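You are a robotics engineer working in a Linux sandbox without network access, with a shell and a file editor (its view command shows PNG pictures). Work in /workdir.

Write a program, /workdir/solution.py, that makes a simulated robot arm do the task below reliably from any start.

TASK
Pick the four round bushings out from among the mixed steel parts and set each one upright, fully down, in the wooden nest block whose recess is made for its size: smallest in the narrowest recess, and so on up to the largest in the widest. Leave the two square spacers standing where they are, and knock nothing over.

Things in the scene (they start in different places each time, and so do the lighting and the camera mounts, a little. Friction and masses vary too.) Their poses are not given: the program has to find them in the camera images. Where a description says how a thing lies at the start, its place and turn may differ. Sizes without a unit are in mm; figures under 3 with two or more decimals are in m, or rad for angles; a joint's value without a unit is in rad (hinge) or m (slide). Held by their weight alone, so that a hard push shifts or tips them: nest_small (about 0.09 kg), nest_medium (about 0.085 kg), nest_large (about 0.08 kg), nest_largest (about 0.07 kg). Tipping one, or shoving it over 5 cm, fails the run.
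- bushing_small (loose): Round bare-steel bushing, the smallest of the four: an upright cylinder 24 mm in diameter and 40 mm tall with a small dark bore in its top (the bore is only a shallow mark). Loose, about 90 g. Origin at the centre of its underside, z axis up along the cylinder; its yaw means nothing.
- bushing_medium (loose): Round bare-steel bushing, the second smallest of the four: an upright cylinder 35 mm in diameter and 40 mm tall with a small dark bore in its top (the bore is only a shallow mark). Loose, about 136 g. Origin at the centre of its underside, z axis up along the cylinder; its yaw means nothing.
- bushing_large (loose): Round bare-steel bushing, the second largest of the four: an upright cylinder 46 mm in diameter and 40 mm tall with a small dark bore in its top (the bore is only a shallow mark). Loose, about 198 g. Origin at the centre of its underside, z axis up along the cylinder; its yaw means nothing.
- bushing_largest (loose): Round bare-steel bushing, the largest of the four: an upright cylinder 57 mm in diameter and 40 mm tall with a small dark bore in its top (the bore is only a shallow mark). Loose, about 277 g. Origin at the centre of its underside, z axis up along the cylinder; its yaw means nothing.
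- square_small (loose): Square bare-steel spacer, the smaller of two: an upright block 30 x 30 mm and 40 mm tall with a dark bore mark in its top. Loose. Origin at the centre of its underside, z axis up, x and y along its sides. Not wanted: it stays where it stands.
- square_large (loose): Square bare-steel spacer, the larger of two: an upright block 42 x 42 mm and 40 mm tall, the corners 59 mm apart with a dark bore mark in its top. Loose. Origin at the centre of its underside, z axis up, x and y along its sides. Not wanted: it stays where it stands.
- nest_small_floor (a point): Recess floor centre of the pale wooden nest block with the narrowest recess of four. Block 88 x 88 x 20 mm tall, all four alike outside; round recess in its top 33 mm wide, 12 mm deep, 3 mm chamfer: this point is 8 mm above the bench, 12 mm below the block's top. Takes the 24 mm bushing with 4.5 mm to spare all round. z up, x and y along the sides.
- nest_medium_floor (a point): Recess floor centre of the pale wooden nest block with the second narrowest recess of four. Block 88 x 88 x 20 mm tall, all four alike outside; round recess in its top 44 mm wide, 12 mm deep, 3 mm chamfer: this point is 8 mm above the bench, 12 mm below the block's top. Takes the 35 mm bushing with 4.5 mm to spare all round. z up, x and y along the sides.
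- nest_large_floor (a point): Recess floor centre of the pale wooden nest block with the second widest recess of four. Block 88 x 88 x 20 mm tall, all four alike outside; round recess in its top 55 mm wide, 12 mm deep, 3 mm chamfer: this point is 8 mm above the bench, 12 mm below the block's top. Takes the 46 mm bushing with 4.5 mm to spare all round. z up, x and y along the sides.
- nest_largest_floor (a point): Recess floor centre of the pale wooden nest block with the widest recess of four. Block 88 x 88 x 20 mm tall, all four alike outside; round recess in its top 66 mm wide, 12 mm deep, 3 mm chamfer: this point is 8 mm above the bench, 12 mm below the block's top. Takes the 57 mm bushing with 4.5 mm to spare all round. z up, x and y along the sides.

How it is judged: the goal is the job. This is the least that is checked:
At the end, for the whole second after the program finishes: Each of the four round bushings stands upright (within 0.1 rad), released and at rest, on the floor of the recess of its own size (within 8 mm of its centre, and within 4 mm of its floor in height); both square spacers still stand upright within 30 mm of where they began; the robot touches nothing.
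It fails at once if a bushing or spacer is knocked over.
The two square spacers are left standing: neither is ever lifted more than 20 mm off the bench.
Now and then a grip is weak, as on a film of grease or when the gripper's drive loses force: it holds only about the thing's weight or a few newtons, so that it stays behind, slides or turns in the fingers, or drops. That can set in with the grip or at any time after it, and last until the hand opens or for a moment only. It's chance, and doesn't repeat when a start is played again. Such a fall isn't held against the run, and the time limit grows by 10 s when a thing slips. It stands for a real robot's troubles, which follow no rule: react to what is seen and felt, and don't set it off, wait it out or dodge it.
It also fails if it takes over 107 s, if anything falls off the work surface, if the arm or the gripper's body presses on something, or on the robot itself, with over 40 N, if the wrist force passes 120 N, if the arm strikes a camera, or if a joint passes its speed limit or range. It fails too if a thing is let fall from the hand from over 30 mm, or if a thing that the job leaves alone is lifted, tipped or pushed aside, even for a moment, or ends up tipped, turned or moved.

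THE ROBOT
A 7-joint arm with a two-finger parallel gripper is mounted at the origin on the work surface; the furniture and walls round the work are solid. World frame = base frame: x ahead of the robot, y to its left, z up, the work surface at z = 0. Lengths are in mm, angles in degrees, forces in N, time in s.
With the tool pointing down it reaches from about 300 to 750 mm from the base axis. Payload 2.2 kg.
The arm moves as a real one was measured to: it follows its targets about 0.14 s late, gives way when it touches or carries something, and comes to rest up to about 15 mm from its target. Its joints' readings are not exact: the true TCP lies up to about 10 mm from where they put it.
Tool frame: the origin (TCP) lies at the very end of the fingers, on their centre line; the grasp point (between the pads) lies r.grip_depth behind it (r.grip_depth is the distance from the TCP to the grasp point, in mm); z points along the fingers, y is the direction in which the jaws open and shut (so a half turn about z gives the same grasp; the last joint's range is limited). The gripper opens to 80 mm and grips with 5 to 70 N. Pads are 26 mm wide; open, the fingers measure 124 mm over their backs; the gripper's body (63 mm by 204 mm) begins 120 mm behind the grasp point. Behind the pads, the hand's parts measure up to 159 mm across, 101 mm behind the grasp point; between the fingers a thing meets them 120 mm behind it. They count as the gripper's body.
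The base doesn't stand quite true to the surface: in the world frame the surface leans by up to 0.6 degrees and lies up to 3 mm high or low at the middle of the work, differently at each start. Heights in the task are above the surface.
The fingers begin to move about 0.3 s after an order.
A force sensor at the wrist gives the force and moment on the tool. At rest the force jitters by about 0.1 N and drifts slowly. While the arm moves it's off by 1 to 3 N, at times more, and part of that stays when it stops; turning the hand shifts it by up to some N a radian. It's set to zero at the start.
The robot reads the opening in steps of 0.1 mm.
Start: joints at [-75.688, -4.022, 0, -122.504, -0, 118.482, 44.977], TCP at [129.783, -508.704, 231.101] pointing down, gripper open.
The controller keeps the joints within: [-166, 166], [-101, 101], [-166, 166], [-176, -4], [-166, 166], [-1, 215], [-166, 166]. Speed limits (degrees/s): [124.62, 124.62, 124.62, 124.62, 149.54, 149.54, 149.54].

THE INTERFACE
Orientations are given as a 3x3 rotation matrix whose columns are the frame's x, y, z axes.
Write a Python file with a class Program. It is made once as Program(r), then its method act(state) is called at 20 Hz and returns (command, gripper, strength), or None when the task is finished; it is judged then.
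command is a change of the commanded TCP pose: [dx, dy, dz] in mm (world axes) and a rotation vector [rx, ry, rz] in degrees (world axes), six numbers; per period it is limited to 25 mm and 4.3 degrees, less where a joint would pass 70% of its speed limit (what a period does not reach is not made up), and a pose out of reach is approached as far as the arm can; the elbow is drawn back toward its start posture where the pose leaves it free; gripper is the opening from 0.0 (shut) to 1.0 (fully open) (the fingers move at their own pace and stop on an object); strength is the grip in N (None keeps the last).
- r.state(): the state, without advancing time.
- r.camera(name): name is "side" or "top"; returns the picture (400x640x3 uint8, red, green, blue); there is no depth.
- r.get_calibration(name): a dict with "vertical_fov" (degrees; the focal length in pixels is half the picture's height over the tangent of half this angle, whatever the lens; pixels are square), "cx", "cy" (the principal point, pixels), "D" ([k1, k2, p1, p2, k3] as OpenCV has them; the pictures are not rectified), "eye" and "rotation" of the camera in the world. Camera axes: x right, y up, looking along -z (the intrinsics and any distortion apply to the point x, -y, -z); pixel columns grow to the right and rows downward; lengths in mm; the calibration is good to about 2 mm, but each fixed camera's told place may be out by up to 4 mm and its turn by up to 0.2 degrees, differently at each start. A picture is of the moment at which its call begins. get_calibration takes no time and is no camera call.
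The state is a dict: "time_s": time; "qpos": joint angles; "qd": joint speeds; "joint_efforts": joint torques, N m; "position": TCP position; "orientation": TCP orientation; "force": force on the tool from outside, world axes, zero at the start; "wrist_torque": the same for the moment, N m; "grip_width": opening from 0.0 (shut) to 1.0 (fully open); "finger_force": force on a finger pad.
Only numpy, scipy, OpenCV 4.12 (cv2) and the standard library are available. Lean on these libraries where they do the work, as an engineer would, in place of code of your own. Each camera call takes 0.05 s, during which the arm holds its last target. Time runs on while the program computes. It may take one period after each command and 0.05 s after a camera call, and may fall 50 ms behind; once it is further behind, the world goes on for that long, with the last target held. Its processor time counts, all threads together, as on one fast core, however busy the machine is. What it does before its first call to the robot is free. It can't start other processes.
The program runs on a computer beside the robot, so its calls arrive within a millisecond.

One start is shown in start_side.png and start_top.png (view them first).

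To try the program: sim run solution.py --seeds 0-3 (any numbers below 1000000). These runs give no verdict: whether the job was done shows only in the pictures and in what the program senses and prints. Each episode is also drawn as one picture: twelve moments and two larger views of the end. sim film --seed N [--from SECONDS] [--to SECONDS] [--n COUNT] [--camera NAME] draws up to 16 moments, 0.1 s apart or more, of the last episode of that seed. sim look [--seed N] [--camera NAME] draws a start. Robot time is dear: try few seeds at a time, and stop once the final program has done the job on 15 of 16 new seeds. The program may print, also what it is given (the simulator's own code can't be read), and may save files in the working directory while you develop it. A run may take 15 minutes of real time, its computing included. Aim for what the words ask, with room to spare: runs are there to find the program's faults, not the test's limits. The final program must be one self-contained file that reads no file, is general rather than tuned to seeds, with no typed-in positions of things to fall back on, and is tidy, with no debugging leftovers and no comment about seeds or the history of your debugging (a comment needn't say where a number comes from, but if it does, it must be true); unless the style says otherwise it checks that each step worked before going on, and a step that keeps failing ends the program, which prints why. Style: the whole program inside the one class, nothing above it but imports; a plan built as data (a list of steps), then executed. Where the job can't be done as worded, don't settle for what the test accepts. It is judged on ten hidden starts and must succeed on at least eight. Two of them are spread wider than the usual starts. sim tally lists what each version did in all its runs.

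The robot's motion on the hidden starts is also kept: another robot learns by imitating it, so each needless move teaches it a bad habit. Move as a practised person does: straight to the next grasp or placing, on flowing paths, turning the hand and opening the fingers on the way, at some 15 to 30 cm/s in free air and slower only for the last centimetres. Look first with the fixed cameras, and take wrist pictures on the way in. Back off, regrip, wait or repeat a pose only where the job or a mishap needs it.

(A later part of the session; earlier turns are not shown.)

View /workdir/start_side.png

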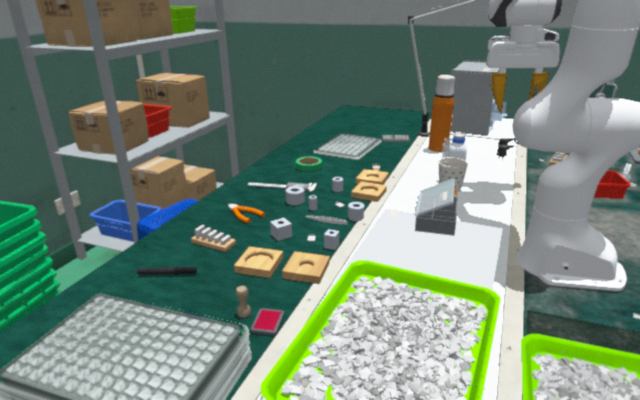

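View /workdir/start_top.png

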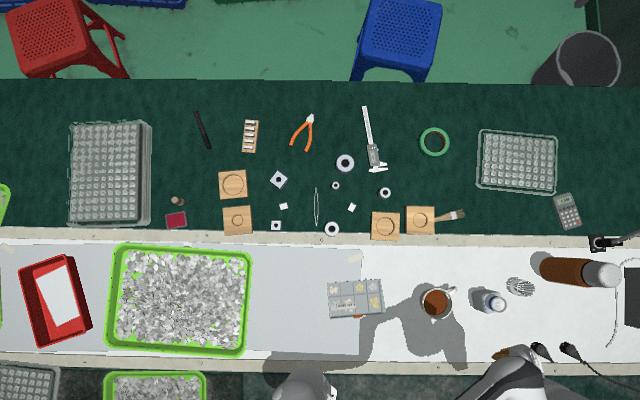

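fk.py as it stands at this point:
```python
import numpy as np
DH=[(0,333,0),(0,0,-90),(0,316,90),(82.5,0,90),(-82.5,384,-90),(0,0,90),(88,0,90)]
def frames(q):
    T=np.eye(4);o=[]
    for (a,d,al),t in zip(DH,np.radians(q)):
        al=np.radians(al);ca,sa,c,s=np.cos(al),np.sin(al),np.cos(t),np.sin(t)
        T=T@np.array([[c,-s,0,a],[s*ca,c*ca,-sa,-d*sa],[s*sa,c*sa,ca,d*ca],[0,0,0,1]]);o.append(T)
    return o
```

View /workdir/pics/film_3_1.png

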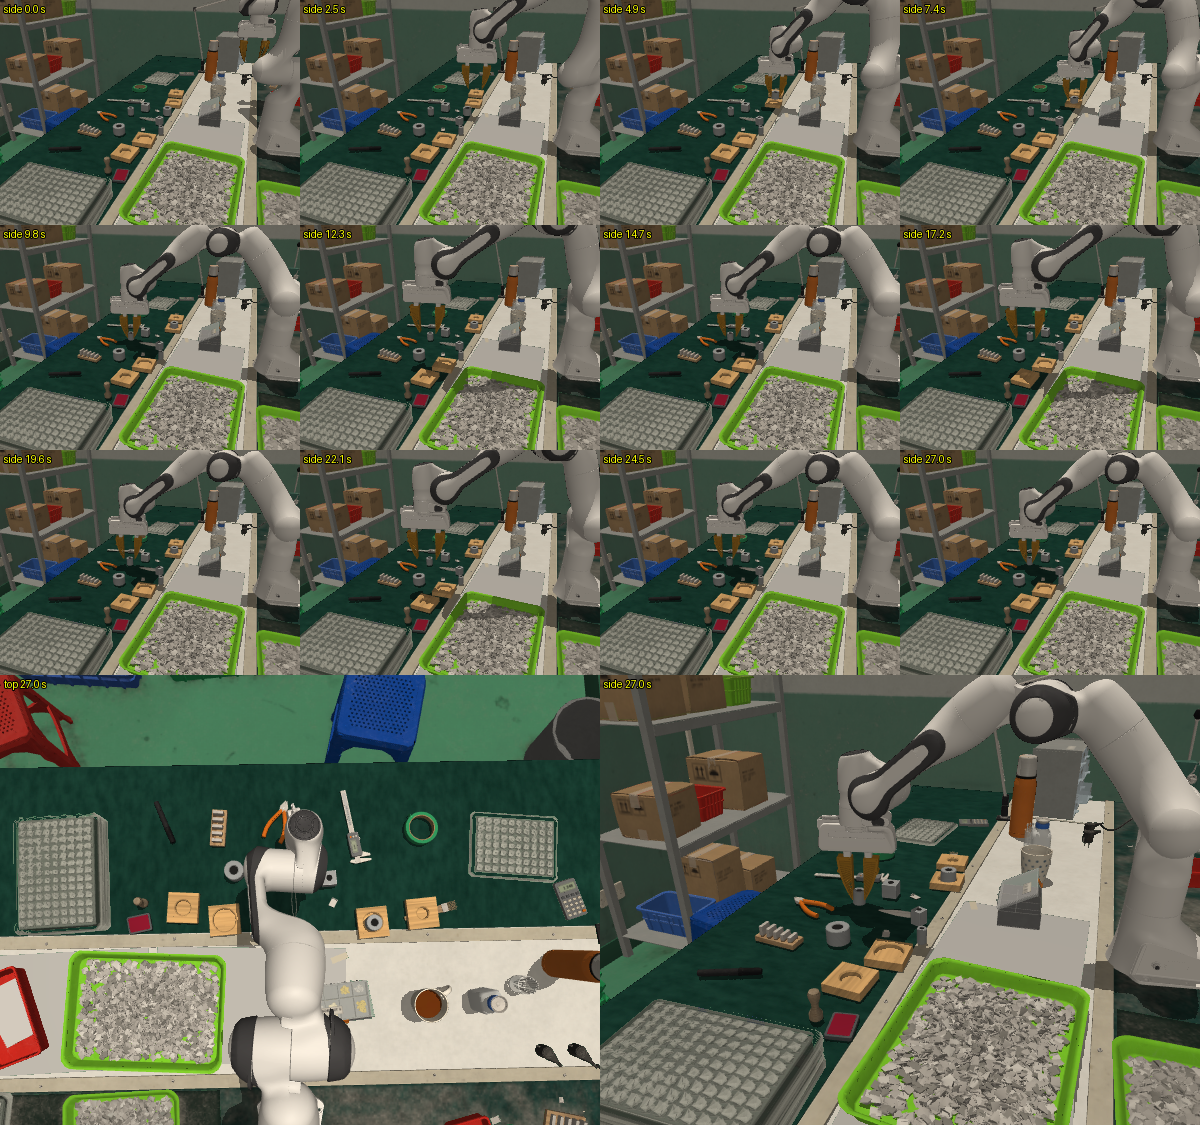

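```bash
cd /workdir; cat > idn.py <<'E'
import pickle,glob,numpy as np
from fk import *
np.set_printoptions(precision=3,suppress=True,linewidth=200)
def jac(q,p):
    F=np.array(frames(q));return np.vstack([np.cross(F[:,:3,2],p-F[:,:3,3]).T,F[:,:3,2].T])
runs=[]
d=pickle.load(open('probe1.pkl','rb'));L=d['log']
runs.append([(L[i][0],L[i+1][1]) for i in range(len(L)-1)])
for f in sorted(glob.glob('runs/*.pkl')): runs.append([(l['st'],l['cmd']) for l in pickle.load(open(f,'rb'))['log']])
if __name__=='__main__':
 for delay in (0,.025,.05,.075,.1):
  A=[];Y=[]
  for R in runs:
    t=np.array([s['time_s'] for s,c in R]);C=np.array([c for s,c in R]);q=np.array([s['qpos'] for s,c in R]);qd=np.radians([s['qd'] for s,c in R]);P=np.array([s['position'] for s,c in R])
    qdd=np.gradient(qd,t,axis=0)
    for i in range(4,len(t)-2):
        if np.ptp(np.diff(t[i-3:i+2]))>.01 or (np.abs(qd[i,[0,1,3]])<.015).any():continue
        J=jac(q[i],P[i])[:3]; c=np.array([np.interp(t[i]-delay,t,C[:,k]) for k in range(3)])
        A.append(np.hstack([(J@qd[i])[:,None],J[:,:6]*qdd[i,:6],J[:,:6]*np.tanh(qd[i,:6]/.01),J[:,:6]*qd[i,:6],np.eye(3)]));Y.append(c-P[i])
  A=np.vstack(A);Y=np.concatenate(Y);lam=np.diag(np.r_[0,[100]*6,[100]*6,[300]*6,0,0,0])
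  k=np.linalg.lstsq(np.vstack([A,lam]),np.r_[Y,np.zeros(len(lam))],rcond=None)[0]
  print(delay,len(Y),(Y-A@k).reshape(-1,3).std(0),'lag',k[0].round(3),'acc',k[1:7],'fr',np.degrees(k[7:13]),'v',k[13:19],k[19:])
E
python3 idn.py
```

```text
0 918 [5.294 4.15  5.509] lag 0.191 acc [ 0.015  0.02   0.024  0.02  -0.01   0.022] fr [ 0.526  0.606  0.137  0.523  0.806 -0.163] v [-0.056 -0.016 -0.034  0.012  0.001  0.093] [-2.536 -0.874  4.223]
0.025 918 [4.693 3.069 4.812] lag 0.177 acc [ 0.014  0.017  0.019  0.017 -0.009  0.018] fr [ 0.375  0.551  0.097  0.495  0.749 -0.1  ] v [-0.054 -0.012 -0.035  0.013 -0.     0.089] [-2.443 -0.748  4.152]
0.05 918 [4.152 2.207 4.254] lag 0.163 acc [ 0.012  0.015  0.014  0.014 -0.008  0.015] fr [ 0.225  0.496  0.057  0.466  0.692 -0.036] v [-0.053 -0.009 -0.036  0.014 -0.002  0.086] [-2.349 -0.622  4.081]
0.075 918 [3.759 1.875 3.944] lag 0.145 acc [ 0.01   0.013  0.009  0.011 -0.005  0.012] fr [0.121 0.457 0.045 0.447 0.678 0.021] v [-0.051 -0.005 -0.037  0.015 -0.003  0.083] [-2.232 -0.522  4.028]
0.1 918 [3.429 1.924 3.769] lag 0.127 acc [ 0.009  0.01   0.005  0.007 -0.003  0.008] fr [0.017 0.419 0.032 0.428 0.664 0.078] v [-0.05  -0.002 -0.038  0.016 -0.005  0.079] [-2.116 -0.422  3.974]
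```

```bash
cd /workdir; cat > pl.py <<'E'
import numpy as np,cv2
def plot(series,fn,W=1800,H=260):
    ims=[]
    for t,Y,lim in series:
        im=np.full((H,W,3),255,np.uint8);Y=np.array(Y);t=np.array(t)
        X=(t-t[0])/(t[-1]-t[0])*(W-1)
        for g in np.linspace(-lim,lim,5): y=int(H/2-g/lim*H/2*.95);cv2.line(im,(0,y),(W,y),(200,200,200));cv2.putText(im,'%g'%g,(2,y),0,.4,(0,0,0))
        for s in range(int(t[0])+1,int(t[-1])+1): x=int(np.interp(s,t,X));cv2.line(im,(x,0),(x,H),(230,230,230));cv2.putText(im,str(s),(x,H-3),0,.4,(0,0,0))
        for y,c in zip(Y.T,[(0,0,255),(0,160,0),(255,0,0),(0,0,0),(255,0,255),(0,180,220),(200,200,0)]):
            cv2.polylines(im,[np.column_stack([X,H/2-y/lim*H/2*.95]).astype(np.int32)],False,c,1,cv2.LINE_AA)
        ims.append(im)
    cv2.imwrite(fn,np.vstack(ims))
E
python3 -c "
from idn import *;from pl import plot
S=[]
for R in runs:
    t=np.array([s['time_s'] for s,c in R]);C=np.array([c for s,c in R]);P=np.array([s['position'] for s,c in R]);qd=np.array([s['qd'] for s,c in R])
    c=np.column_stack([np.interp(t-.175,t,C[:,k]) for k in range(3)])
    S+=[(t,c-P,20),(t,qd[:,:6],40),(t,np.gradient(P,t,axis=0),300)]
plot(S,'z1.png')"
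```

View /workdir/z1.png

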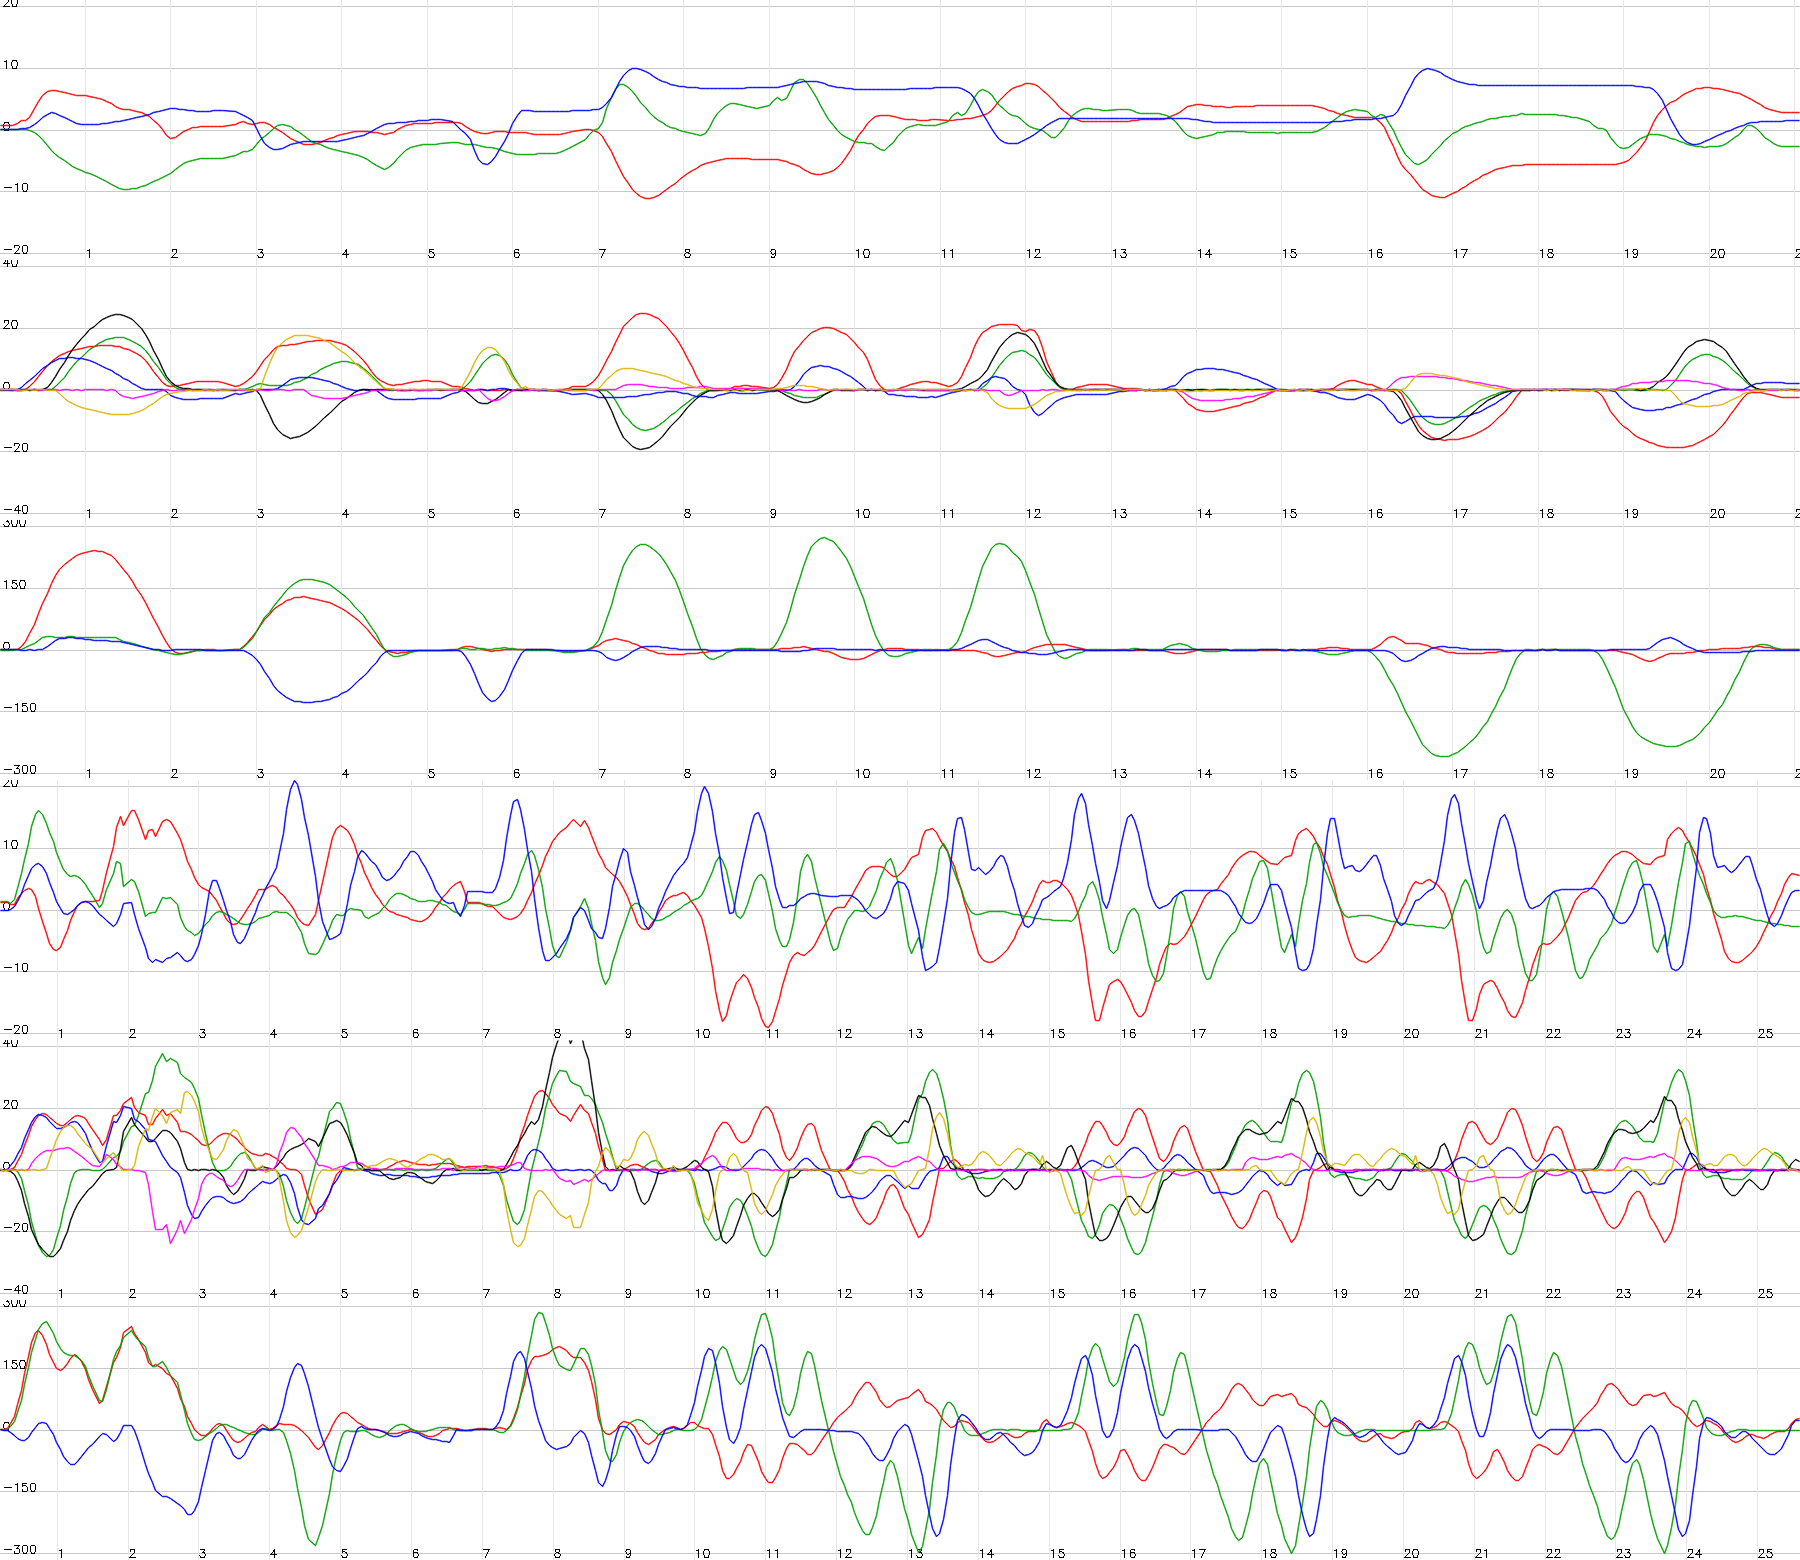

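```bash
cd /workdir; cat > idn2.py <<'E'
import pickle,glob,numpy as np
from fk import *
from scipy.spatial.transform import Rotation as Rot
from pl import plot
np.set_printoptions(precision=4,suppress=True,linewidth=200)
TOOL=np.eye(4);TOOL[2,3]=312.3;TOOL[:3,:3]=Rot.from_euler('z',-45,degrees=True).as_matrix()
def fkj(q):
    F=np.array(frames(np.degrees(q)));T=F[-1]@TOOL
    return T,np.vstack([np.cross(F[:,:3,2],T[:3,3]-F[:,:3,3]).T/1000,F[:,:3,2].T]),F
MASS=[4.97,.65,3.23,3.59,1.23,1.67,1.6];COM=[(0,0,-50),(0,-29,3),(27,39,-66),(-53,104,27),(-12,41,-38),(60,-14,-10),(0,0,120)]
def mass(F):
    M=np.zeros((7,7))
    for i in range(7):
        c=F[i,:3]@[*COM[i],1];Jv=np.zeros((3,7));Jv[:,:i+1]=np.cross(F[:i+1,:3,2],c-F[:i+1,:3,3]).T/1000;Jw=np.zeros((3,7));Jw[:,:i+1]=F[:i+1,:3,2].T
        M+=MASS[i]*Jv.T@Jv+.012*Jw.T@Jw
    return M+.1*np.eye(7)
def ik(q,p,R,q0,k):
    T,J,_=fkj(q);Ji=np.linalg.pinv(J);q=q+k*(np.eye(7)-Ji@J)@(q0-q)
    for _ in range(2):
        T,J,_=fkj(q);q=q+np.linalg.pinv(J)@np.r_[(p-T[:3,3])/1000,(R*Rot.from_matrix(T[:3,:3]).inv()).as_rotvec()]
    return q
def load(f):
    L=pickle.load(open(f,'rb'))['log']
    return [(l['st'],l['cmd'],l.get('cturn') or Rot.from_rotvec(l['trim'][3:])*Rot.from_euler('xz',[np.pi,l['yaw']])) for l in L]
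def qcs(R,k):
    q0=np.radians([-75.688,-4.022,0,-122.504,0,118.482,44.977]);q=q0;o=[]
    for s,p,r in R:q=ik(q,p,r,q0,k);o.append(q)
    return np.array(o)
if __name__=='__main__':
    R=load(sorted(glob.glob('runs/*.pkl'))[0]);t=np.array([s['time_s'] for s,_,_ in R]);q=np.radians([s['qpos'] for s,_,_ in R]);qd=np.radians([s['qd'] for s,_,_ in R])
    qdd=np.gradient(qd,t,axis=0);Mq=np.array([mass(fkj(a)[2])@b for a,b in zip(q,qdd)])
    for k in (.01,.02,.03,.05,.1):
        c=qcs(R,k);print(k,np.degrees(c-q-.17*qd).std(0))
    c=qcs(R,min((.01,.02,.03,.04,.05,.06,.1),key=lambda k:(qcs(R,k)-q-.17*qd)[:,2].std()))
    for dl in (.025,.05,.075,.1):
      print(dl)
      for j in range(7):
        e=np.interp(t-dl,t,c[:,j])-q[:,j];m=np.abs(qd[:,j])>.01
        A=np.column_stack([qd[:,j],Mq[:,j],np.sign(qd[:,j]),t*0+1]);k=np.linalg.lstsq(A[m],e[m],rcond=None)[0];print(j+1,k,np.degrees((e-A@k)[m].std()).round(3))
    plot([(t,np.degrees(np.column_stack([c[:,j]-q[:,j],.17*qd[:,j]])),6) for j in range(7)],'z1.png')
E
python3 idn2.py
```

```text
0.01 [4.0776 2.2752 4.1611 2.3409 3.5604 1.1889 2.1368]
0.02 [4.015  2.2888 4.2988 2.3431 3.408  1.1757 2.0532]
0.03 [4.3894 2.3141 4.8067 2.3454 3.4585 1.1797 2.0825]
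0.05 [5.0469 2.3472 5.5541 2.3478 3.5027 1.1901 2.1273]
0.1 [5.8035 2.356  6.3341 2.3457 3.5206 1.1977 2.2068]
0.025
1 [ 0.2622  0.0117  0.0184 -0.249 ] 3.693
2 [0.1875 0.0099 0.0246 0.0076] 0.941
3 [-0.3312  0.0039  0.0089  0.2546] 3.815
4 [ 0.2525 -0.0015  0.0148 -0.0024] 1.303
5 [ 0.1055  0.1082  0.0163 -0.1312] 3.619
6 [ 0.109  -0.119   0.0162 -0.0122] 0.924
7 [0.046  0.1413 0.0337 0.0868] 1.738
0.05
1 [ 0.2504  0.0107  0.0171 -0.2488] 3.67
2 [0.1786 0.0082 0.0219 0.0072] 0.79
3 [-0.3532  0.0036  0.0085  0.2541] 3.858
4 [ 0.2308 -0.0015  0.0156 -0.0027] 1.111
5 [ 0.0777  0.0825  0.0168 -0.131 ] 3.619
6 [ 0.0984 -0.1137  0.0154 -0.0124] 0.813
7 [0.0285 0.1097 0.0322 0.0866] 1.778
0.075
1 [ 0.2354  0.0097  0.0163 -0.2487] 3.66
2 [0.1656 0.0065 0.0196 0.007 ] 0.694
3 [-0.376   0.0034  0.0081  0.2536] 3.891
4 [ 0.2075 -0.0016  0.0163 -0.0029] 0.961
5 [ 0.0441  0.0604  0.0176 -0.1308] 3.612
6 [ 0.0837 -0.1031  0.0146 -0.0125] 0.738
7 [0.0083 0.0799 0.0312 0.0864] 1.805
0.1
1 [ 0.2203  0.0087  0.0155 -0.2486] 3.653
2 [0.1527 0.0049 0.0173 0.0068] 0.63
3 [-0.3989  0.0032  0.0077  0.2531] 3.927
4 [ 0.1841 -0.0017  0.0169 -0.003 ] 0.856
5 [ 0.0105  0.0383  0.0184 -0.1306] 3.608
6 [ 0.069  -0.0926  0.0137 -0.0125] 0.694
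7 [-0.0119  0.0501  0.0303  0.0862] 1.84
```

```bash
cd /workdir; cat > idn3.py <<'E'
from idn2 import *
import sys
fs=sorted(glob.glob('runs/*.pkl'))[int(sys.argv[1]):]
D=[]
for f in fs:
    R=load(f);t=np.array([s['time_s'] for s,_,_ in R]);q=np.radians([s['qpos'] for s,_,_ in R]);qd=np.radians([s['qd'] for s,_,_ in R]);qdd=np.gradient(qd,t,axis=0)
    D.append((R,t,q,qd,qdd,[fkj(a) for a in q]))
from scipy.spatial.transform import Slerp
W=np.array([1000]*3+[200]*3)
for dl in (.025,.05,.075,.1):
  A=[];Y=[];ok=[];TT=[]
  for R,t,q,qd,qdd,K in D:
    C=np.array([c for _,c,_ in R]);S=Slerp(t,Rot.concatenate([r for _,_,r in R]));sg=np.zeros(7)
    for i in range(3,len(t)-1):
        T,J,F=K[i];e=np.r_[(np.array([np.interp(t[i]-dl,t,C[:,k]) for k in range(3)])-T[:3,3])/1000,(S(t[i]-dl)*Rot.from_matrix(T[:3,:3]).inv()).as_rotvec()]
        sg=np.where(np.abs(qd[i])>.006,np.sign(qd[i]),sg)
        A.append(W[:,None]*np.hstack([J*qd[i],J*(mass(F)@qdd[i]),J*sg,J]));Y.append(W*e);ok.append((np.abs(qd[i,[0,1,3]])>.006).all());TT.append(t[i])
  A=np.array(A);Y=np.array(Y);ok=np.array(ok)
  a=A[ok].reshape(-1,28);y=Y[ok].ravel();lam=np.diag(np.r_[[30]*7,[30]*7,[300]*7,[1000]*7]);k=np.linalg.lstsq(np.vstack([a,lam]),np.r_[y,lam@np.r_[[.1]*7,np.zeros(21)]],rcond=None)[0]
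  print(dl,(Y-A@k)[ok].std(0));print(k.reshape(4,7))
  if dl==.075:n=len(D[0][1])-4;plot([(TT[:n],Y[:n,:3],60),(TT[:n],(Y-A@k)[:n,:3],15),(TT[:n],(Y-A@k)[:n,3:]/200*57.3,2)],'z1.png')
E
python3 idn3.py 0
```

View /workdir/z1.png

```text
0.025 [7.6677 4.8425 6.6386 2.4837 2.7613 1.5219]
[[ 0.1241  0.1813  0.138   0.1992  0.1432  0.2617  0.1531]
 [ 0.0021  0.0051  0.0062  0.0016  0.0023 -0.0867  0.0938]
 [ 0.0066  0.0076  0.0004  0.0074  0.0102  0.0025  0.0093]
 [ 0.0007 -0.0049 -0.0029 -0.0023  0.0035 -0.002  -0.0011]]
0.05 [6.3327 3.5468 5.3173 2.3041 2.619  1.2655]
[[ 0.116   0.1692  0.1225  0.1848  0.1159  0.2442  0.1319]
 [ 0.0018  0.0045  0.005   0.001   0.003  -0.0713  0.0732]
 [ 0.0036  0.0065 -0.0003  0.0073  0.0112  0.0026  0.0099]
 [ 0.0003 -0.0054 -0.0022 -0.0023  0.0028 -0.0026 -0.0008]]
0.075 [5.2155 2.8995 4.3935 2.1513 2.4704 1.0962]
[[ 0.1023  0.1533  0.1044  0.1669  0.09    0.2227  0.1089]
 [ 0.0015  0.0039  0.0039  0.0005  0.0013 -0.0569  0.0524]
 [ 0.0016  0.0058 -0.0008  0.0072  0.012   0.0028  0.0106]
 [ 0.     -0.0058 -0.0016 -0.0024  0.0023 -0.0029 -0.0006]]
0.1 [4.2318 2.7822 3.6334 2.0175 2.3434 0.971 ]
[[ 0.0885  0.1374  0.0863  0.149   0.0641  0.2013  0.0859]
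 [ 0.0012  0.0033  0.0027 -0.0001 -0.0004 -0.0425  0.0317]
 [-0.0003  0.005  -0.0013  0.0071  0.0127  0.003   0.0114]
 [-0.0003 -0.0062 -0.001  -0.0025  0.0018 -0.0033 -0.0003]]
```

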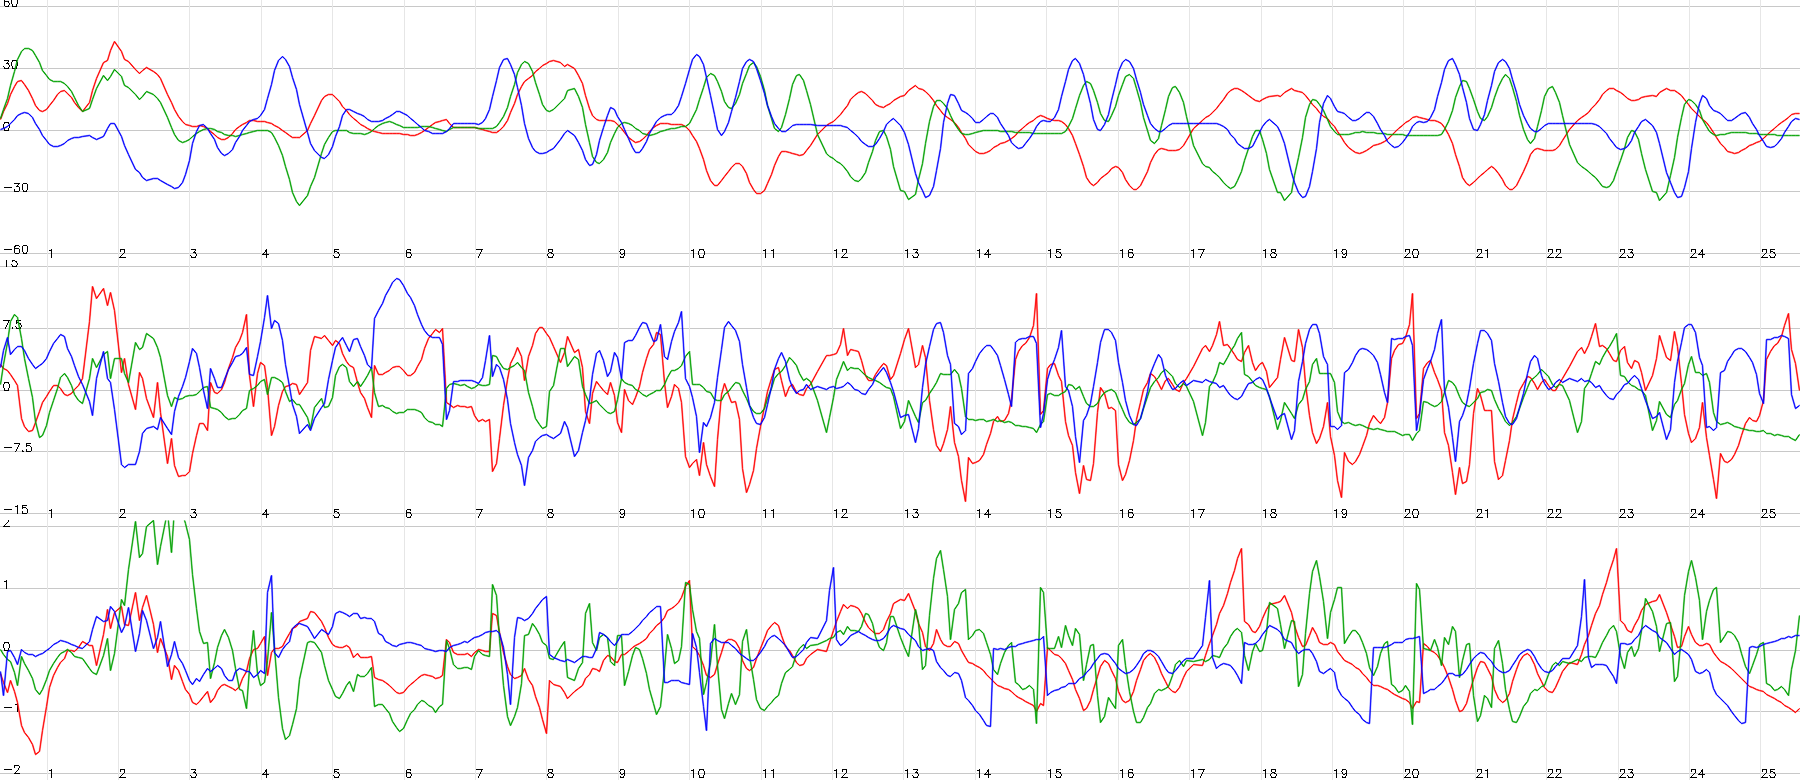

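```bash
cd /workdir; sed -i 's/for dl in (.025,.05,.075,.1):/for dl in (.1,.125,.15,.175,.2):/; s/dl==.075/dl==.15/; s/range(3,len/range(5,len/; s/\[1\])-4/[1])-6/' idn3.py; python3 idn3.py 0; python3 -c "
from idn2 import *
R=load(sorted(glob.glob('runs/*.pkl'))[0])
np.set_printoptions(precision=2)
for i in range(195,225):
    s=R[i][0];print(round(s['time_s'],2),s['qd'],(R[i+1][0]['qpos']-R[i-1][0]['qpos'])/.1,R[i][1],s['position'])"
```

```text
0.1 [4.2318 2.7822 3.6334 2.0175 2.3434 0.971 ]
[[ 0.0885  0.1374  0.0863  0.149   0.0641  0.2013  0.0859]
 [ 0.0012  0.0033  0.0027 -0.0001 -0.0004 -0.0425  0.0317]
 [-0.0003  0.005  -0.0013  0.0071  0.0127  0.003   0.0114]
 [-0.0003 -0.0062 -0.001  -0.0025  0.0018 -0.0033 -0.0003]]
0.125 [3.5947 2.7918 3.2403 1.9117 2.2203 0.922 ]
[[ 0.0697  0.1184  0.0651  0.1279  0.04    0.1766  0.0615]
 [ 0.0008  0.0027  0.0021 -0.0005 -0.0026 -0.03    0.0156]
 [-0.0012  0.0044 -0.0015  0.007   0.0132  0.0033  0.0122]
 [-0.0005 -0.0064 -0.0006 -0.0026  0.0014 -0.0035 -0.0002]]
0.15 [3.1943 3.0454 3.0091 1.8197 2.1212 0.9091]
[[ 0.0508  0.0994  0.044   0.1069  0.0158  0.1519  0.0371]
 [ 0.0004  0.0021  0.0014 -0.001  -0.0049 -0.0174 -0.0004]
 [-0.0021  0.0037 -0.0018  0.007   0.0138  0.0035  0.013 ]
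 [-0.0007 -0.0066 -0.0002 -0.0026  0.0011 -0.0037 -0.0001]]
0.175 [3.0309 3.0155 2.9152 1.7422 2.0412 0.9511]
[[ 0.0263  0.0779  0.0222  0.0827 -0.0118  0.1248  0.011 ]
 [ 0.0001  0.0016  0.0013 -0.0012 -0.0058 -0.0077 -0.0088]
 [-0.0022  0.0031 -0.0018  0.0069  0.0144  0.0037  0.0137]
 [-0.0007 -0.0068  0.0001 -0.0028  0.0008 -0.0039  0.0002]]
0.2 [3.0713 3.1615 2.933  1.6735 1.9807 1.015 ]
[[ 0.0018  0.0564  0.0004  0.0585 -0.0395  0.0977 -0.0151]
 [-0.0003  0.0012  0.0011 -0.0015 -0.0067  0.0021 -0.0172]
 [-0.0023  0.0024 -0.0019  0.0069  0.015   0.0039  0.0145]
 [-0.0007 -0.0071  0.0004 -0.003   0.0006 -0.0041  0.0004]]
10.44 [ 15.5  -15.49   0.74 -23.72  -0.02   1.23  15.7 ] [ 15.24 -15.59   0.65 -23.39   0.09   1.54  15.35] [660.4   31.78  81.1 ] [691.     6.46  81.51]
10.49 [ 14.32 -12.08   0.02 -22.95  -0.04   4.08  14.97] [ 14.11 -12.36   0.17 -22.71   0.     3.84  14.88] [657.25  37.29  84.26] [684.91  15.77  80.79]
10.54 [ 12.11 -10.07  -0.06 -21.11   0.03   5.36  13.71] [ 12.18 -10.32   0.   -20.9    0.     5.02  13.74] [654.79  44.2   88.64] [679.23  23.72  79.13]
10.59 [ 10.17  -9.3   -0.03 -18.27   0.05   4.35  12.75] [ 10.34  -9.53   0.05 -18.13   0.08   4.12  12.84] [651.94  53.23  97.  ] [674.16  30.3   77.58]
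10.64 [  9.    -9.75   0.19 -14.71   0.26   1.43  12.56] [  9.22 -10.01   0.35 -14.74   0.3    1.7   12.75] [648.61  64.01 106.54] [669.84  35.92  77.  ]
10.69 [  8.83 -11.6    1.03 -11.49   0.57  -0.15  13.53] [  9.04 -11.83   1.16 -11.68   0.55   0.07  13.79] [644.42  76.44 116.56] [666.43  41.41  78.23]
10.74 [  9.69 -14.69   2.34  -9.37   0.62  -0.67  15.8 ] [  9.9  -14.74   2.4   -9.45   0.61  -1.72  15.93] [638.7   90.08 126.23] [664.44  47.77  81.86]
10.79 [ 11.62 -18.29   3.8   -7.72   0.52  -6.22  18.8 ] [ 11.74 -18.28   3.81  -8.04   0.53  -6.06  18.88] [631.96 104.04 134.72] [662.87  55.68  87.9 ]
10.84 [ 14.25 -22.08   5.21  -7.63   0.47 -10.87  22.16] [ 14.27 -21.93   5.13  -7.89   0.44 -10.57  22.09] [625.19 116.87 142.86] [660.64  65.6   96.01]
10.89 [ 17.12 -25.35   6.24  -8.84   0.36 -13.44  25.05] [ 16.95 -25.09   6.08  -8.96   0.32 -13.25  24.87] [619.04 127.46 148.48] [657.38  77.61 105.61]
10.94 [ 19.41 -27.51   6.64 -10.57   0.15 -14.31  26.7 ] [ 19.15 -27.16   6.43 -10.64   0.15 -14.06  26.45] [613.85 135.68 152.35] [652.91  91.25 116.  ]
10.99 [ 20.6  -28.06   6.22 -12.42   0.06 -13.22  26.56] [ 20.27 -27.69   6.06 -12.44   0.03 -13.06  26.31] [609.85 141.7  154.78] [647.38 105.61 126.35]
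11.04 [ 20.28 -26.88   5.21 -14.04   0.02 -10.87  24.61] [ 19.92 -26.54   5.06 -13.94  -0.   -10.78  24.35] [607.21 145.77 156.1 ] [641.1  119.5  135.83]
11.09 [ 18.36 -24.14   3.68 -14.91  -0.02  -7.87  21.02] [ 18.08 -23.81   3.63 -14.66  -0.    -7.94  20.9 ] [605.93 148.38 156.74] [634.55 131.8  143.75]
11.14 [ 15.19 -20.01   2.02 -14.53   0.01  -5.12  16.49] [ 15.06 -19.82   2.02 -14.2   -0.    -5.16  16.48] [605.77 150.45 157.48] [628.31 141.65 149.75]
11.19 [ 11.39 -15.07   0.39 -12.73  -0.03  -2.89  11.7 ] [ 11.31 -14.98   0.63 -12.36   0.    -2.99  11.84] [605.77 153.64 156.49] [622.92 148.66 153.77]
11.24 [ 7.08 -9.68 -0.07 -9.5  -0.13 -1.39  7.64] [ 7.36 -9.75  0.03 -9.43  0.   -1.32  7.94] [604.96 159.82 155.63] [618.77 152.96 156.02]
11.29 [ 3.93 -4.49 -0.03 -6.09 -0.02  0.07  5.46] [ 4.41 -4.65  0.   -6.02  0.02 -0.26  5.81] [603.05 169.12 155.77] [615.99 155.34 156.77]
11.34 [ 3.17  0.01 -0.02 -2.54  0.15  0.02  5.67] [ 3.66 -1.08  0.03 -3.37  0.14  0.    5.93] [600.71 179.32 156.28] [614.21 156.87 156.29]
11.39 [ 4.71  0.03  0.12 -2.52  0.2  -0.1   7.82] [ 4.96  0.02  0.41 -2.23  0.22 -0.    8.01] [598.33 189.45 156.67] [612.69 158.81 155.27]
11.44 [ 7.37  0.03  1.38 -1.45  0.02  0.03 11.17] [ 7.42 -0.    1.4  -1.42  0.09 -0.   11.21] [595.83 199.46 156.94] [610.97 162.3  154.49]
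11.49 [10.34 -0.03  2.71 -0.31  0.03  0.08 14.63] [10.27 -0.    2.63 -0.45 -0.    0.   14.47] [593.33 206.65 157.04] [609.07 168.05 154.18]
11.54 [13.12  0.01  3.57  0.02  0.04  0.   17.07] [12.86  0.    3.43 -0.02  0.   -0.   16.7 ] [591.37 212.15 156.97] [606.81 176.04 154.22]
11.59 [14.86 -0.08  3.62  0.03 -0.01  0.07 17.52] [14.54  0.    3.45  0.   -0.   -0.   17.25] [590.4  216.37 156.88] [604.02 185.44 154.29]
11.64 [15.21  0.08  2.87 -0.07  0.   -0.06 16.38] [14.91 -0.    2.71 -0.   -0.    0.   16.12] [590.54 216.49 156.77] [600.97 195.14 154.35]
11.69 [14.13 -0.02  1.52  0.06  0.    0.04 13.55] [18.24  0.    1.41 -0.    0.   -0.   16.63] [591.28 214.97 156.67] [598.02 204.04 154.39]
11.79 [ 6.43  0.01 -0.05  0.01 -0.02 -0.05  4.59] [13.3   0.   -0.    0.   -0.   -0.01 10.67] [594.03 209.09 156.49] [593.92 215.7  154.4 ]
11.91 [-0.07  0.01 -1.78  0.05  0.03  0.08  0.01] [ 2.43 -0.   -1.98 -0.   -0.   -0.01  1.62] [597.9  201.37 156.3 ] [593.12 217.87 154.39]
11.96 [-0.01 -0.01 -4.86 -0.01 -0.08 -0.02  0.04] [-0.   -0.   -4.93 -0.    0.   -0.01  0.01] [600.62 195.93 156.2 ] [593.76 216.07 154.32]
12.01 [-0.16 -0.   -8.05 -0.03 -0.04 -0.08 -0.02] [-0.32  0.   -7.63 -0.    0.   -0.   -0.64] [604.12 188.92 156.04] [595.   212.54 154.21]
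```

```bash
cd /workdir; cat > idn4.py <<'E'
from idn2 import *
from scipy.spatial.transform import Slerp
R=load(sorted(glob.glob('runs/*.pkl'))[0]);t=np.array([s['time_s'] for s,_,_ in R]);q=np.radians([s['qpos'] for s,_,_ in R]);qd=np.radians([s['qd'] for s,_,_ in R]);qdd=np.gradient(qd,t,axis=0)
tau=np.array([s['joint_efforts'] for s,_,_ in R]);K=[fkj(a) for a in q]
C=np.array([c for _,c,_ in R]);S=Slerp(t,Rot.concatenate([r for _,_,r in R]))
def greg(F):
    G=np.zeros((7,28))
    for i in range(7):
        for j in range(i+1):
            z=F[j,:3,2];G[j,4*i]=np.cross(z,F[i,:3,3]-F[j,:3,3])[2]/1000
            for a in range(3):G[j,4*i+1+a]=np.cross(z,F[i,:3,a])[2]
    return G
I=[i for i in range(6,len(t)-1) if not 3.8<t[i]<7.1]
G=np.array([greg(K[i][2]) for i in I])
for dl in (.025,.05,.075,.1,.125,.15):
    E=np.array([np.r_[(np.array([np.interp(t[i]-dl,t,C[:,k]) for k in range(3)])-K[i][0][:3,3])/1000,(S(t[i]-dl)*Rot.from_matrix(K[i][0][:3,:3]).inv()).as_rotvec()] for i in I])
    J=np.array([K[i][1] for i in I]);dq=np.array([np.linalg.pinv(a)@e for a,e in zip(J,E)]);v=np.einsum('nij,nj->ni',J,qd[I])
    print(dl)
    for j in (1,3,5):
        A=np.column_stack([dq[:,j],qd[I,j],(J[:,:3,j]*E[:,:3]).sum(1),(J[:,:3,j]*v[:,:3]).sum(1),(J[:,3:,j]*E[:,3:]).sum(1),(J[:,3:,j]*v[:,3:]).sum(1),G[:,j]])
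        k=np.linalg.lstsq(A,tau[I,j],rcond=1e-6)[0];print(j+1,k[:6],(tau[I,j]-A@k).std())
for j in range(7):
    m=np.abs(qd[I,j])>.01
    A=np.column_stack([np.sign(qd[I,j]),qd[I,j],[(mass(K[i][2])@qdd[i])[j] for i in I],G[:,j]]);k=np.linalg.lstsq(A[m],tau[I,j][m],rcond=1e-6)[0];print(j+1,k[:3],(tau[I,j]-A@k)[m].std())
E
python3 idn4.py
```

```text
0.025
2 [ 36.3707  -7.5392 226.3447 -13.8844  64.3009  -2.4795] 0.3681491651835059
4 [  0.919   -0.8105 268.8765 -28.0819 -43.4967   4.5139] 0.37539542173274254
6 [ 6.212  -0.1296 37.5269 -3.7347 36.1619 -3.4478] 0.10299955090596867
0.05
2 [ 44.2255  -8.0018 274.9733 -21.8814  31.0453  -0.9092] 0.24786051682391538
4 [  3.5215  -2.2529 322.0924 -31.1175 -50.547    3.9589] 0.27260476206656836
6 [ 7.8778 -0.3318 47.1299 -4.5673 34.0034 -3.1894] 0.1012337458977828
0.075
2 [ 51.6812  -8.0946 344.4797 -28.6713   0.4182  -0.5637] 0.23042506242859534
4 [  6.398   -3.6234 380.9017 -31.3849 -52.4053   2.1032] 0.21668535498720887
6 [10.2896 -0.5474 59.3077 -5.1778 31.1155 -2.8132] 0.09791482878047805
0.1
2 [ 59.7168  -7.8078 426.1995 -35.0902 -42.9456  -1.6703] 0.4058083484546291
4 [ 10.0437  -4.7081 421.3144 -27.8892 -42.249   -1.5127] 0.31146880149668654
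6 [13.4859 -0.7792 76.2207 -5.9833 26.3761 -2.2817] 0.09473645920642078
0.125
2 [ 65.2369  -7.0614 508.1732 -33.853  -74.7027  -5.5134] 0.608427663379942
4 [ 13.9072  -4.812  405.7638 -16.5081 -15.9339  -6.4211] 0.48541299567666124
6 [16.7934 -0.8576 95.1278 -6.6042 20.738  -1.7398] 0.09093498397901732
0.15
2 [ 64.5796  -5.6374 518.999  -21.5938 -99.4199 -12.8409] 0.9365475243888768
4 [ 24.3412  -4.6527 268.8687   2.9132  36.2862 -12.2397] 0.6730843289210291
6 [ 18.1485  -0.6353 107.3577  -6.5429  15.7543  -1.3536] 0.0930905407455927
1 [0.683  0.688  1.0475] 0.28662896305891356
2 [ 1.4525 -0.0501  1.1208] 0.2122106832569567
3 [ 0.4874 -0.411   1.031 ] 0.13995591001464816
4 [ 0.9824 -0.1897  1.108 ] 0.20576065508699365
5 [ 0.868  -0.0783  0.611 ] 0.032339388694840925
6 [0.3214 0.0665 0.9576] 0.08923446383524258
7 [ 0.392  -0.0042  0.4274] 0.02160847642821673
```

```bash
cd /workdir; cat > arm.py <<'E'
from idn2 import *
KQ=np.array([40,30,50,25,35,25,10.]);DQ=np.array([4,6,5,5,3,2,1.]);KX=np.array([400]*3+[15.]*3);DX=np.array([37]*3+[2.]*3);FR=np.array([.75,1.45,.5,1.,.87,.32,.39])
Q0=np.radians([-75.688,-4.022,0,-122.504,0,118.482,44.977])
class Arm:
    def __init__(s,delay=.05,kn=.05,fr=1,ks=1,ms=1.08,w=(0,1,1,1,1,1,0)):
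        s.q=Q0.copy();s.qd=np.zeros(7);s.qc=Q0.copy();T=fkj(Q0)[0];s.p=T[:3,3].copy();s.R=Rot.from_matrix(T[:3,:3]);s.t=0;s.h=[(-1,Q0),(0,Q0)];s.delay=delay;s.kn=kn;s.fr=FR*fr;s.ks=ks;s.load=0;s.ms=ms;s.w=np.array(w)
    def set(s,p,R):
        s.p,s.R=p,R;old=s.qc;s.qc=ik(s.qc,p,R,s.qc+s.w*(Q0-s.qc),s.kn);s.h=s.h[-8:]+[(s.t+1e-6,old),(s.t+.05,s.qc)]
    def run(s,T):
        ht=[a for a,b in s.h];hq=np.array([b for a,b in s.h])
        n=max(1,round(T/.005));dt=T/n
        for i in range(n):
            if i%5==0:
                _,J,F=fkj(s.q);M=mass(F)*s.ms;K=(np.diag(KQ)+J.T@(KX[:,None]*J))*s.ks;D=np.diag(DQ)+J.T@(DX[:,None]*J);Ai=np.linalg.inv(M+dt*D)
            qc=np.array([np.interp(s.t-s.delay,ht,c) for c in hq.T])
            v=Ai@(M@s.qd+dt*(K@(qc-s.q)-J[2]*s.load));f=getattr(s,'f',np.zeros(7));v=v+Ai@f*dt
            for _ in range(3):
                for j in range(7):
                    nf=min(max(f[j]-v[j]/Ai[j,j]/dt,-s.fr[j]),s.fr[j]);v=v+Ai[:,j]*(nf-f[j])*dt;f[j]=nf
            s.f=f;s.qd=v;s.q=s.q+v*dt;s.t+=dt
    def state(s):
        T=fkj(s.q)[0];return dict(time_s=s.t,qpos=np.degrees(s.q),qd=np.degrees(s.qd),position=T[:3,3].copy(),orientation=T[:3,:3].copy())
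def replay(R,**k):
    a=Arm(**k);a.run(R[0][0]['time_s']);E=[];Q=[]
    for (s,p,r),(s2,_,_) in zip(R,R[1:]):
        a.load=2*(4<s['time_s']<6.6);a.set(p,r);a.run(s2['time_s']-s['time_s']);E.append(a.state()['position']-s2['position']);Q.append(np.degrees(a.q)-s2['qpos'])
    return np.array(E),np.array(Q)
if __name__=='__main__':
    R=load(sorted(glob.glob('runs/*.pkl'))[0])[:300]
    for k in [{},dict(delay=.025),dict(delay=.075),dict(kn=.02),dict(kn=.1),dict(w=(0,0,1,0,0,0,0)),dict(w=(0,0,1,0,0,0,0),kn=.1),dict(ks=1.2),dict(ks=.85),dict(fr=.7),dict(fr=1.3)]:
        E,Q=replay(R,**k);print(k,E.mean(0),E.std(0),Q.std(0))
E
python3 arm.py
```

```text
{} [-1.387  -0.7793  4.3466] [2.2431 3.6642 3.2211] [1.363  0.6189 1.1248 0.5359 0.6489 0.563  0.5955]
{'delay': 0.025} [-0.6094  0.0747  4.122 ] [2.4834 1.7957 1.8267] [1.3398 0.3521 1.2    0.2815 0.6485 0.5378 0.5131]
{'delay': 0.075} [-2.1745 -1.6218  4.5778] [3.4504 6.4767 5.0778] [1.425  0.9354 1.0689 0.828  0.6665 0.6639 0.8468]
{'kn': 0.02} [-1.3501 -0.7951  4.2739] [2.2708 3.6402 3.2618] [1.9461 0.6269 2.0742 0.5345 1.5607 0.5294 1.2859]
{'kn': 0.1} [-1.2723 -0.4913  4.3754] [2.3469 3.7497 3.2079] [3.9063 0.6487 3.6349 0.5339 1.8048 0.5749 1.2507]
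{'w': (0, 0, 1, 0, 0, 0, 0)} [-1.3829 -0.7927  4.3354] [2.2432 3.663  3.2269] [0.8324 0.6174 0.6669 0.5362 0.5853 0.5595 0.614 ]
{'w': (0, 0, 1, 0, 0, 0, 0), 'kn': 0.1} [-1.2544 -0.4521  4.376 ] [2.3779 3.8118 3.2139] [3.3822 0.6468 3.082  0.5343 1.5546 0.5732 1.1008]
{'ks': 1.2} [-0.5078 -0.2025  3.7799] [3.0997 1.9993 1.8763] [1.3771 0.3297 1.2167 0.3035 0.6997 0.4748 0.6077]
{'ks': 0.85} [-2.2581 -1.3336  4.9065] [2.9062 6.0034 5.4516] [1.3738 1.1555 1.051  1.0667 0.6617 0.7488 0.8429]
{'fr': 0.7} [-0.9844 -0.6072  3.8101] [2.8148 3.2796 2.6988] [1.4184 0.4245 1.2033 0.3527 0.7683 0.474  0.7138]
{'fr': 1.3} [-1.7381 -0.8496  4.8187] [2.0597 4.1206 4.1395] [1.3088 0.927  1.0694 0.8726 0.6539 0.7133 0.7343]
```

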